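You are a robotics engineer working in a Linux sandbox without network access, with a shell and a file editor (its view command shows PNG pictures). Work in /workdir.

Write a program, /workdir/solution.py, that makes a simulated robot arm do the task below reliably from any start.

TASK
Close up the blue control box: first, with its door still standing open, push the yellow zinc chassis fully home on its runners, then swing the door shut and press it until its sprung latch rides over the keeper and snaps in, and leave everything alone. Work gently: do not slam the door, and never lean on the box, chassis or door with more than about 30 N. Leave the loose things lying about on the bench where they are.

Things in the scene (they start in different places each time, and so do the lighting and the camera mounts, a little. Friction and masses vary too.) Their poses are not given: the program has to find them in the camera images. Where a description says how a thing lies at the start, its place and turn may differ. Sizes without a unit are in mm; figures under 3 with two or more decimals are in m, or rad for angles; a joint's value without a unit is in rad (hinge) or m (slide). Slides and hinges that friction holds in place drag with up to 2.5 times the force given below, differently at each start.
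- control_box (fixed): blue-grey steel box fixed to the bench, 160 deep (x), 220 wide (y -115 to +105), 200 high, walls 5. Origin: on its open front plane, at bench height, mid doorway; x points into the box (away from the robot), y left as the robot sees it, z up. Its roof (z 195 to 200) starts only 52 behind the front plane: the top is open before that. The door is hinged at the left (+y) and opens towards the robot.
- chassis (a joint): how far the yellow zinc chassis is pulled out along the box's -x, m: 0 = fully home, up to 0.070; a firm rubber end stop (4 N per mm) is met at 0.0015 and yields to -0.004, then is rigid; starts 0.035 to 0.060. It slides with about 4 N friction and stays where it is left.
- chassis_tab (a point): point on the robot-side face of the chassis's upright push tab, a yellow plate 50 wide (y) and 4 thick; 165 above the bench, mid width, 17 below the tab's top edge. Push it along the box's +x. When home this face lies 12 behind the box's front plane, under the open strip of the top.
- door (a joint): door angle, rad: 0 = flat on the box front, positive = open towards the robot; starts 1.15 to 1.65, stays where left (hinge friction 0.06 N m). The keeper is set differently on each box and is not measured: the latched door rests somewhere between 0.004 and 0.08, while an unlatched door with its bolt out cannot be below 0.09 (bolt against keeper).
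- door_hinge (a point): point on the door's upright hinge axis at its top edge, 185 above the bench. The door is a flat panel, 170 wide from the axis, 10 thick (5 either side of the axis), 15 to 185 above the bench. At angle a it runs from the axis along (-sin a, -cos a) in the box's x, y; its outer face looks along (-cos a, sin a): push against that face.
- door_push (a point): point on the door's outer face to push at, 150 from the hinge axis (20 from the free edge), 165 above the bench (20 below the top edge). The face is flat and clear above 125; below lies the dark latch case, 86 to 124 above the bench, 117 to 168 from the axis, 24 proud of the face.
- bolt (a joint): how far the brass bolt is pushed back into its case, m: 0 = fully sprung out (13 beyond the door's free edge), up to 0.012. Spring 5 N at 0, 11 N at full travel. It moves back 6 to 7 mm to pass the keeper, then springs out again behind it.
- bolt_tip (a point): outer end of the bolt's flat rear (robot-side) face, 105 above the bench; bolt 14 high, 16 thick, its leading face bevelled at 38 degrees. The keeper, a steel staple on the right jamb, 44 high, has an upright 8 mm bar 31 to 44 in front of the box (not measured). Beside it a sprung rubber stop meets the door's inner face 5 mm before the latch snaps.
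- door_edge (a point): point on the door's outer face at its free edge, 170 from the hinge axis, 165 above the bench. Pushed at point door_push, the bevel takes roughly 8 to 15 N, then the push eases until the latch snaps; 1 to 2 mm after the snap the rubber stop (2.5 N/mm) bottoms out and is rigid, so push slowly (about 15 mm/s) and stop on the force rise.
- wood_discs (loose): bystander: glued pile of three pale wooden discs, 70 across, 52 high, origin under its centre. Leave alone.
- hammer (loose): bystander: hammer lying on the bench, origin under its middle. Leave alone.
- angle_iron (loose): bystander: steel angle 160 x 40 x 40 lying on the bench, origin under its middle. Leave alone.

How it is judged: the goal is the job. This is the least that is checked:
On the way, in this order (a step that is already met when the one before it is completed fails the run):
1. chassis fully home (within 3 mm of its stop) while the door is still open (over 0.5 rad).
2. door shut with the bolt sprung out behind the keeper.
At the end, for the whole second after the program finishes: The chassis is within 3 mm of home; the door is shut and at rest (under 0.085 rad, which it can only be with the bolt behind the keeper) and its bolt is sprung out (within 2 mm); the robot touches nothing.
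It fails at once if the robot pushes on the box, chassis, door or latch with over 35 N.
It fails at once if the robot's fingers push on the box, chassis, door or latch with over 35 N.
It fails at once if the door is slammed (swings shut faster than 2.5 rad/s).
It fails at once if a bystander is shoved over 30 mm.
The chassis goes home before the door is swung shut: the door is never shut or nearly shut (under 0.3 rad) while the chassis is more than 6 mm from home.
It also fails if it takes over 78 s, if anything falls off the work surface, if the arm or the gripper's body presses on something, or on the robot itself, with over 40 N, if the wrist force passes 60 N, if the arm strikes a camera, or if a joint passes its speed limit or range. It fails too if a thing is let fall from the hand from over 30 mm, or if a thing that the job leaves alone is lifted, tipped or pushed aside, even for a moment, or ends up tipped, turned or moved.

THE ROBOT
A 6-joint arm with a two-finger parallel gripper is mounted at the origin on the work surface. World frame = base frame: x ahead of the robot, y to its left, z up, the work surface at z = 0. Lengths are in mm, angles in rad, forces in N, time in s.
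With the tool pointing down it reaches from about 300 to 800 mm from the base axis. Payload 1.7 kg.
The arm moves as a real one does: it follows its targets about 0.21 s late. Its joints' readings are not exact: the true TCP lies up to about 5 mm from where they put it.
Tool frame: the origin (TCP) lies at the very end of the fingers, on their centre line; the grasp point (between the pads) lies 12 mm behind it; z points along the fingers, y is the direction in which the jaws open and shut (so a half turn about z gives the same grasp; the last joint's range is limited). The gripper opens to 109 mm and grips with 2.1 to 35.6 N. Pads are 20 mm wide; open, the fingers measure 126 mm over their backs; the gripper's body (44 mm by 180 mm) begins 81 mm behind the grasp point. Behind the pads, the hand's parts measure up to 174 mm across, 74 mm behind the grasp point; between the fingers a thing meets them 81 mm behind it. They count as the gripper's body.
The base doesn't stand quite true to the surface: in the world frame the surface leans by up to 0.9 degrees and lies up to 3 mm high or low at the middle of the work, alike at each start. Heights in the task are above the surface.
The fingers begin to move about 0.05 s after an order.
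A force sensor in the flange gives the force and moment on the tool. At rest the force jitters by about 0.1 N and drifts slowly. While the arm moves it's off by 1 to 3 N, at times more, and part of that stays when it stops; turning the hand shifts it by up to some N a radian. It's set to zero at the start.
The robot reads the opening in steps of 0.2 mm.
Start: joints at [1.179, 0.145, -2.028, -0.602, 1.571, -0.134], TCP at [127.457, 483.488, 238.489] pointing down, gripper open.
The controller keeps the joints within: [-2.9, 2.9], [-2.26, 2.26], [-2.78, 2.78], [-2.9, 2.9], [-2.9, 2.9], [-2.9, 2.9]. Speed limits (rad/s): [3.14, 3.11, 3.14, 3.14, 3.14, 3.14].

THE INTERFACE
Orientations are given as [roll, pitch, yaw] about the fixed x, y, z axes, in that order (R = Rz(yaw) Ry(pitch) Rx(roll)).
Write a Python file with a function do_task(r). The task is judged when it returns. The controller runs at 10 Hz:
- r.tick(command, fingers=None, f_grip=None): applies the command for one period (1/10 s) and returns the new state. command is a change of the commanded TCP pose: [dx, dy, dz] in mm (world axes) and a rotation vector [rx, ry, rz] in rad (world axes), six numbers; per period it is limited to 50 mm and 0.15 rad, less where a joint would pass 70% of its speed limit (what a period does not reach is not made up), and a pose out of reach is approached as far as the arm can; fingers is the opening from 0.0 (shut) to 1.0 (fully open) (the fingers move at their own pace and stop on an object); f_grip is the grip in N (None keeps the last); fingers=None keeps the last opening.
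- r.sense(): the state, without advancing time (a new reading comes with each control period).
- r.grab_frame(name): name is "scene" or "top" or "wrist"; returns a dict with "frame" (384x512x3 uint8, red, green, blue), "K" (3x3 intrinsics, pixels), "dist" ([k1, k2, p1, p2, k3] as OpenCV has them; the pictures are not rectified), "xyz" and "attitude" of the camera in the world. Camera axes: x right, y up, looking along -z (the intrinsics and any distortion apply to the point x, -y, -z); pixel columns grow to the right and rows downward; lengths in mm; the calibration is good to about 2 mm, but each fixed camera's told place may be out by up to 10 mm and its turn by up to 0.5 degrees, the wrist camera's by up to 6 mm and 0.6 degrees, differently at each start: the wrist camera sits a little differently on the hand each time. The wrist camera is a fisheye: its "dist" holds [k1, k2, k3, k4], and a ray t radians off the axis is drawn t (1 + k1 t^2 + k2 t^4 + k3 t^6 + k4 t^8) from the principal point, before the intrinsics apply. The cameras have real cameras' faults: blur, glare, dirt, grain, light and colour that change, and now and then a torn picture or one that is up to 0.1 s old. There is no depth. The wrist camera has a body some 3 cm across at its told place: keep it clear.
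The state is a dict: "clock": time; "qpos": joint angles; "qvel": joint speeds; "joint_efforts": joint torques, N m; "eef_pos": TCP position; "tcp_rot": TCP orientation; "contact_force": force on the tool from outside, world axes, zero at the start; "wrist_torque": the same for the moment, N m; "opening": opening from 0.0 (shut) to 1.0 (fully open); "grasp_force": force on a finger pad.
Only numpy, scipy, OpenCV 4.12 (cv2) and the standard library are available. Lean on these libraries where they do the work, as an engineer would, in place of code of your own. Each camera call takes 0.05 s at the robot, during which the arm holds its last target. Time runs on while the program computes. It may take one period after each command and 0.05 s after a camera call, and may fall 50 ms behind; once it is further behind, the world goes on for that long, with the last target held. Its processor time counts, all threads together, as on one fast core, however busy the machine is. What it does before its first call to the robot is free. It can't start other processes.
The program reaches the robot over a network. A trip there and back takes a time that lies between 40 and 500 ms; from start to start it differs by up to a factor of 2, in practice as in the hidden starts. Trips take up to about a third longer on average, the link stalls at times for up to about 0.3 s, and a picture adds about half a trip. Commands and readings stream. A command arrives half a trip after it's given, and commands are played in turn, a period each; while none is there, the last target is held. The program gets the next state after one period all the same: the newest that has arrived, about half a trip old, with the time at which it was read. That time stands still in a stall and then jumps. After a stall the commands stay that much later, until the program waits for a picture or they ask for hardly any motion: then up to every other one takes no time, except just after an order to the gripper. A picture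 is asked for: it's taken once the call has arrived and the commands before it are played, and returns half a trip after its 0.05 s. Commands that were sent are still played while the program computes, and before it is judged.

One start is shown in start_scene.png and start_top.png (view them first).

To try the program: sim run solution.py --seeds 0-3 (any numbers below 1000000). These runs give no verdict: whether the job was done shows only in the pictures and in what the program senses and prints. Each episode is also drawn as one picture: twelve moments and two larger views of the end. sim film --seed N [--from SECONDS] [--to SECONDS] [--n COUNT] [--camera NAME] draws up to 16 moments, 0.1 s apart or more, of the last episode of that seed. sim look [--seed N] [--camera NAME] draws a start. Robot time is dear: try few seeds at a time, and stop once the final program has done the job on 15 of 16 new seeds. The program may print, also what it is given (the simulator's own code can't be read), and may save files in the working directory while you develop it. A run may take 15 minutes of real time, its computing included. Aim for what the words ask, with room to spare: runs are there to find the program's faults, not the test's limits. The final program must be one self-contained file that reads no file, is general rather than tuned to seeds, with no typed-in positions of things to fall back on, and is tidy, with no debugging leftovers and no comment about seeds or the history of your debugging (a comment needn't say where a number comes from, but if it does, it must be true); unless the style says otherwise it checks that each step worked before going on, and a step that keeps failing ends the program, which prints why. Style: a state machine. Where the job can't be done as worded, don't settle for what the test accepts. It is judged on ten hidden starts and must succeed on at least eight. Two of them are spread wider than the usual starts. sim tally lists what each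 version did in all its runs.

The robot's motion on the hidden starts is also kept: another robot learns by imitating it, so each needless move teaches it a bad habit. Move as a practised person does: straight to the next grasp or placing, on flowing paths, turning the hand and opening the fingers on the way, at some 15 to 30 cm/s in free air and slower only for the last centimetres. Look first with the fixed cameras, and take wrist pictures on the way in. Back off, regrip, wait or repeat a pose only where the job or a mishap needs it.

View /workdir/start_scene.png

View /workdir/start_top.png

```bash
cd /workdir; ls -la; sim --help; sim run --help; sim look --help; sim film --help; python3 -c "import sys; print(sys.version)"; nproc; pip list 2>/dev/null
```

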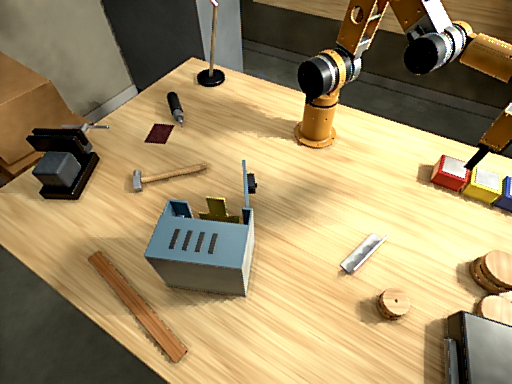

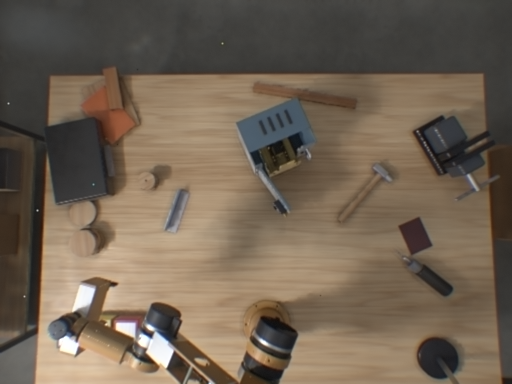

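```text
total 528
drwxr-xr-x  3 agent agent   4096 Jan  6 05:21 .
drwxr-xr-x 23 root  root    4096 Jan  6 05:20 ..
drwxr-xr-x  2 agent agent   4096 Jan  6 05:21 pics
-rw-r--r--  1 agent agent 321009 Jan  1  1970 start_scene.png
-rw-r--r--  1 agent agent 201189 Jan  1  1970 start_top.png
usage: sim [-h] {run,look,film,tally} ...

positional arguments:
  {run,look,film,tally}

options:
  -h, --help            show this help message and exit
usage: sim run [-h] [--seeds SEEDS] [--film] program

positional arguments:
  program

options:
  -h, --help     show this help message and exit
  --seeds SEEDS
  --film
usage: sim look [-h] [--seed SEED] [--camera CAMERA]

options:
  -h, --help       show this help message and exit
  --seed SEED
  --camera CAMERA
usage: sim film [-h] [--seed SEED] [--from START] [--to STOP] [--n N]
                [--camera CAMERA]

options:
  -h, --help       show this help message and exit
  --seed SEED
  --from START
  --to STOP
  --n N
  --camera CAMERA
3.13.15 (main, Aug  5 2026, 12:25:43) [GCC 15.3.0]
4
```

```bash
cd /workdir; for s in 0 1 2 3; do sim look --seed $s; done; sim look --seed 0 --camera wrist; ls -la pics; sim tally; python3 -c "import cv2, scipy, numpy; print(cv2.__version__, scipy.__version__, numpy.__version__)"; python3 -c "import matplotlib"
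```

```text
picture: /workdir/pics/look_1.png
picture: /workdir/pics/look_2.png
picture: /workdir/pics/look_3.png
picture: /workdir/pics/look_4.png
picture: /workdir/pics/look_5.png
total 1524
drwxr-xr-x 2 agent agent   4096 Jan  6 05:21 .
drwxr-xr-x 3 agent agent   4096 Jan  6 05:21 ..
-rw-r--r-- 1 agent agent 405176 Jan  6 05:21 look_1.png
-rw-r--r-- 1 agent agent 269453 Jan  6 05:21 look_2.png
-rw-r--r-- 1 agent agent 289117 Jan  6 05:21 look_3.png
-rw-r--r-- 1 agent agent 295808 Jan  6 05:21 look_4.png
-rw-r--r-- 1 agent agent 283196 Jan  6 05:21 look_5.png
no runs yet
4.12.0 1.16.1 2.3.5
Traceback (most recent call last):
  File "<string>", line 1, in <module>
    import matplotlib
ModuleNotFoundError: No module named 'matplotlib'
```

```bash
cd /workdir; python3 -c "
import cv2,numpy as np
ims=[cv2.imread(f'pics/look_{i}.png') for i in range(1,6)]
print([i.shape for i in ims])
"
```

View /workdir/pics/look_1.png

View /workdir/pics/look_2.png

View /workdir/pics/look_5.png

```text
[(384, 512, 3), (384, 512, 3), (384, 512, 3), (384, 512, 3), (384, 512, 3)]
```

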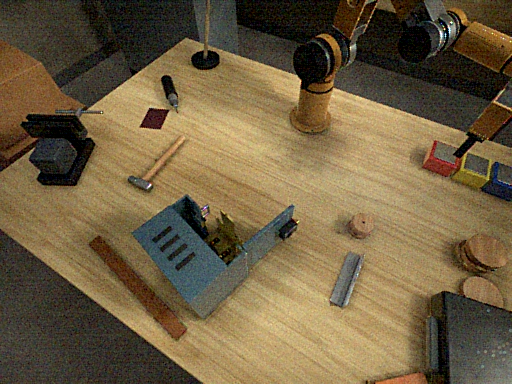

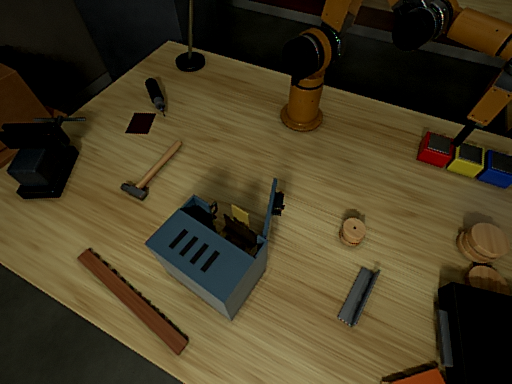

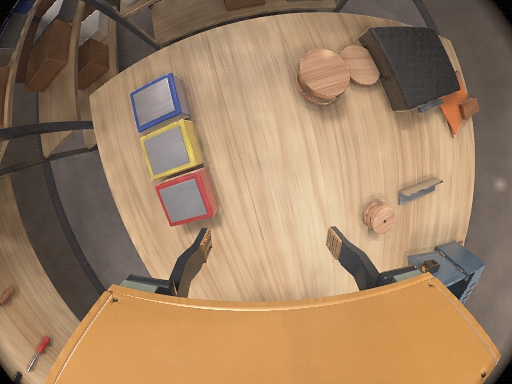

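```bash
mkdir -p /workdir/dev /workdir/data; cd /workdir; cat > dev/grab.py <<'E'
import pickle, os, time, numpy as np
def do_task(r):
    s=r.sense()
    out={'state':s}
    for n in ('top','scene','wrist'):
        out[n]=r.grab_frame(n)
        print(n, r.sense()['clock'])
    out['top2']=r.grab_frame('top')
    i=0
    while os.path.exists(f'/workdir/data/still_{i}.pkl'): i+=1
    pickle.dump(out,open(f'/workdir/data/still_{i}.pkl','wb'))
    print(i, out['top']['xyz'])
    if i==0:
        print(s)
        for n in ('top','scene','wrist'):
            print(n,{k:v for k,v in out[n].items() if k!='frame'})
E
time sim run dev/grab.py --seeds 0-7; ls data pics
```

```text
seed 0: ran (2.21 s)
  peaks (forces smoothed over 0.04 s; joint_speed as a share of its limit): {'wrist_N': 0.07, 'joint_speed': 0.0}
  printed:
    top 0.1583
    scene 0.4083
    wrist 0.6333
    2 [ 379.23869071    6.95569618 1266.86742165]
seed 1: ran (2.06 s)
  peaks (forces smoothed over 0.04 s; joint_speed as a share of its limit): {'wrist_N': 0.07, 'joint_speed': 0.0}
  printed:
    top 0.1333
    scene 0.3333
    wrist 0.5333
    1 [ 356.5626251    18.93237841 1284.53946843]
seed 2: ran (2.07 s)
  peaks (forces smoothed over 0.04 s; joint_speed as a share of its limit): {'wrist_N': 0.07, 'joint_speed': 0.0}
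  printed:
    top 0.225
    scene 0.3833
    wrist 0.5667
    0 [ 371.37423574   33.9157458  1294.59373765]
    {'clock': 0.0, 'qpos': array([ 1.17902878,  0.14561984, -2.02909236, -0.60192418,  1.57077524,
           -0.13396997]), 'qvel': array([-0.00126561, -0.00166133,  0.0017938 ,  0.00026579,  0.00229344,
           -0.00247599]), 'joint_efforts': array([ 2.40846155e-01, -2.45908693e+01,  1.29140198e+01, -3.18955006e+00,
            6.04230654e-03, -1.90796747e-02]), 'eef_pos': array([127.274009  , 483.06836055, 237.66067024]), 'tcp_rot': array([-3.14134753e+00,  1.97665337e-03,  1.31299901e+00]), 'contact_force': array([0., 0., 0.]), 'wrist_torque': array([-7.39309822e-05,  6.99658807e-04,  5.27608125e-04]), 'grasp_force': 0.0, 'opening': 1.0001838573267146}
    top {'K': array([[341.14133333,   0.        , 255.5       ],
           [  0.        , 341.14133333, 191.5       ],
           [  0.        ,   0.        ,   1.        ]]), 'dist': array([-0.05,  0.06,  0.  ,  0.  ,  0.  ]), 'xyz': array([ 371.37423574,   33.9157458 , 1294.59373765]), 'attitude': array([ 0.09969668, -0.01913374, -1.55714013])}
    scene {'K': array([[277.584     ,   0.        , 257.54266667],
           [  0.        , 277.584     , 188.236     ],
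           [  0.        ,   0.        ,   1.        ]]), 'dist': array([0., 0., 0., 0., 0.]), 'xyz': array([877.03736679, 253.61931581, 793.33774113]), 'attitude': array([0.59608854, 0.011198  , 2.0989603 ])}
    wrist {'K': array([[198.5376,   0.    , 255.18  ],
           [  0.    , 198.5568, 198.5688],
           [  0.    ,   0.    ,   1.    ]]), 'dist': array([-2.252e-02,  2.300e-03, -1.790e-03, -1.000e-05]), 'xyz': array([137.07349919, 566.43792051, 399.87146032]), 'attitude': array([-0.29908318,  0.00111912, -0.25844562])}
seed 3: ran (2.21 s)
  peaks (forces smoothed over 0.04 s; joint_speed as a share of its limit): {'wrist_N': 0.07, 'joint_speed': 0.0}
  printed:
    top 0.175
    scene 0.4083
    wrist 0.6333
    3 [ 383.93731115   17.36594008 1294.71929478]
seed 4: ran (1.9 s)
  peaks (forces smoothed over 0.04 s; joint_speed as a share of its limit): {'wrist_N': 0.07, 'joint_speed': 0.0}
  printed:
    top 0.1167
    scene 0.2833
    wrist 0.4167
    4 [ 358.41876909    5.23913692 1286.12200787]
seed 5: ran (2.32 s)
  peaks (forces smoothed over 0.04 s; joint_speed as a share of its limit): {'wrist_N': 0.07, 'joint_speed': 0.0}
  printed:
    top 0.1167
    scene 0.5167
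    wrist 0.7333
    6 [ 368.71078155   29.52595433 1275.24267167]
seed 6: ran (1.87 s)
  peaks (forces smoothed over 0.04 s; joint_speed as a share of its limit): {'wrist_N': 0.07, 'joint_speed': 0.0}
  printed:
    top 0.1167
    scene 0.2667
    wrist 0.4083
    5 [ 394.04150225    4.4947826  1280.68202252]
seed 7: ran (2.27 s)
  peaks (forces smoothed over 0.04 s; joint_speed as a share of its limit): {'wrist_N': 0.07, 'joint_speed': 0.0}
  printed:
    top 0.175
    scene 0.4333
    wrist 0.6667
    7 [ 352.5414883     7.48062965 1269.47134859]
8 run
data:
still_0.pkl
still_1.pkl
still_2.pkl
still_3.pkl
still_4.pkl
still_5.pkl
still_6.pkl
still_7.pkl

pics:
look_1.png
look_2.png
look_3.png
look_4.png
look_5.png

real	0m6.406s
user	0m0.016s
sys	0m0.012s
```

```bash
cd /workdir; cat > dev/m.py <<'E'
import pickle,cv2,numpy as np
ds=[pickle.load(open(f'data/still_{i}.pkl','rb')) for i in range(8)]
for n in ('top','scene'):
    ims=[d[n]['frame'][:,:,::-1] for d in ds]
    cv2.imwrite(f'pics/m_{n}.png',np.vstack([np.hstack(ims[i:i+3]+[ims[0]*0]*(3-len(ims[i:i+3]))) for i in (0,3,6)]))
ims=[cv2.resize(d['top']['frame'][50:250,170:370,::-1],None,fx=2.5,fy=2.5,interpolation=cv2.INTER_CUBIC) for d in ds]
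cv2.imwrite('pics/m_topz.png',np.vstack([np.hstack(ims[:4]),np.hstack(ims[4:])]))
for d in ds: print(d['top']['attitude'],d['scene']['xyz'],d['scene']['attitude'],d['wrist']['xyz'],d['wrist']['attitude'],d['top']['K'][0,0],d['scene']['K'][0,0])
E
python3 dev/m.py
```

View /workdir/pics/m_top.png

View /workdir/pics/m_scene.png

View /workdir/pics/m_topz.png

```text
[ 0.09969668 -0.01913374 -1.55714013] [877.03736679 253.61931581 793.33774113] [0.59608854 0.011198   2.0989603 ] [137.07349919 566.43792051 399.87146032] [-0.29908318  0.00111912 -0.25844562] 341.1413333333333 277.584
[ 0.10262208  0.01138511 -1.59067755] [863.83794514 224.13801148 768.98563368] [ 0.58588386 -0.00679936  2.03150169] [137.07328039 566.43969848 399.86964395] [-0.29908291  0.00111946 -0.2584455 ] 341.1413333333333 277.584
[ 0.09267151  0.00430972 -1.58097417] [858.784422   244.13202606 811.25073778] [ 0.57846238 -0.00912279  2.0944745 ] [137.06512818 566.42019438 399.97027205] [-0.29890544  0.00109566 -0.25844554] 341.1413333333333 277.584
[ 0.06814452  0.01223997 -1.54712334] [877.54361724 239.0728811  794.82211624] [0.58787125 0.00773879 2.07866535] [137.05938155 566.40560186 400.03291517] [-0.29880036  0.00108114 -0.25844519] 341.1413333333333 277.584
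[ 0.10617207  0.02133127 -1.56117866] [874.64843892 262.92479669 797.9928247 ] [0.61720424 0.00418767 2.05276625] [137.0732934  566.44032828 399.86965462] [-0.29908294  0.00111974 -0.25844542] 341.1413333333333 277.584
[ 7.81861044e-02  1.14348511e-03 -1.55652944e+00] [861.48894768 241.74988773 803.24235079] [5.73286605e-01 7.06687081e-05 2.06146698e+00] [137.07330275 566.43950491 399.86934698] [-0.29908311  0.00111906 -0.25844553] 341.1413333333333 277.584
[ 0.08888919 -0.0112915  -1.58986166] [867.22259135 234.54953875 795.50753464] [ 0.582031   -0.01079925  2.11532564] [137.03710948 566.35045479 400.29739325] [-0.29834678  0.00102063 -0.25844474] 341.1413333333333 277.584
[ 0.10952747  0.01940739 -1.53890932] [852.48508823 230.50116795 769.53469573] [0.59063333 0.01237608 2.0752445 ] [137.05386582 566.39297555 400.09119983] [-0.29870478  0.00106866 -0.2584452 ] 341.1413333333333 277.584
```

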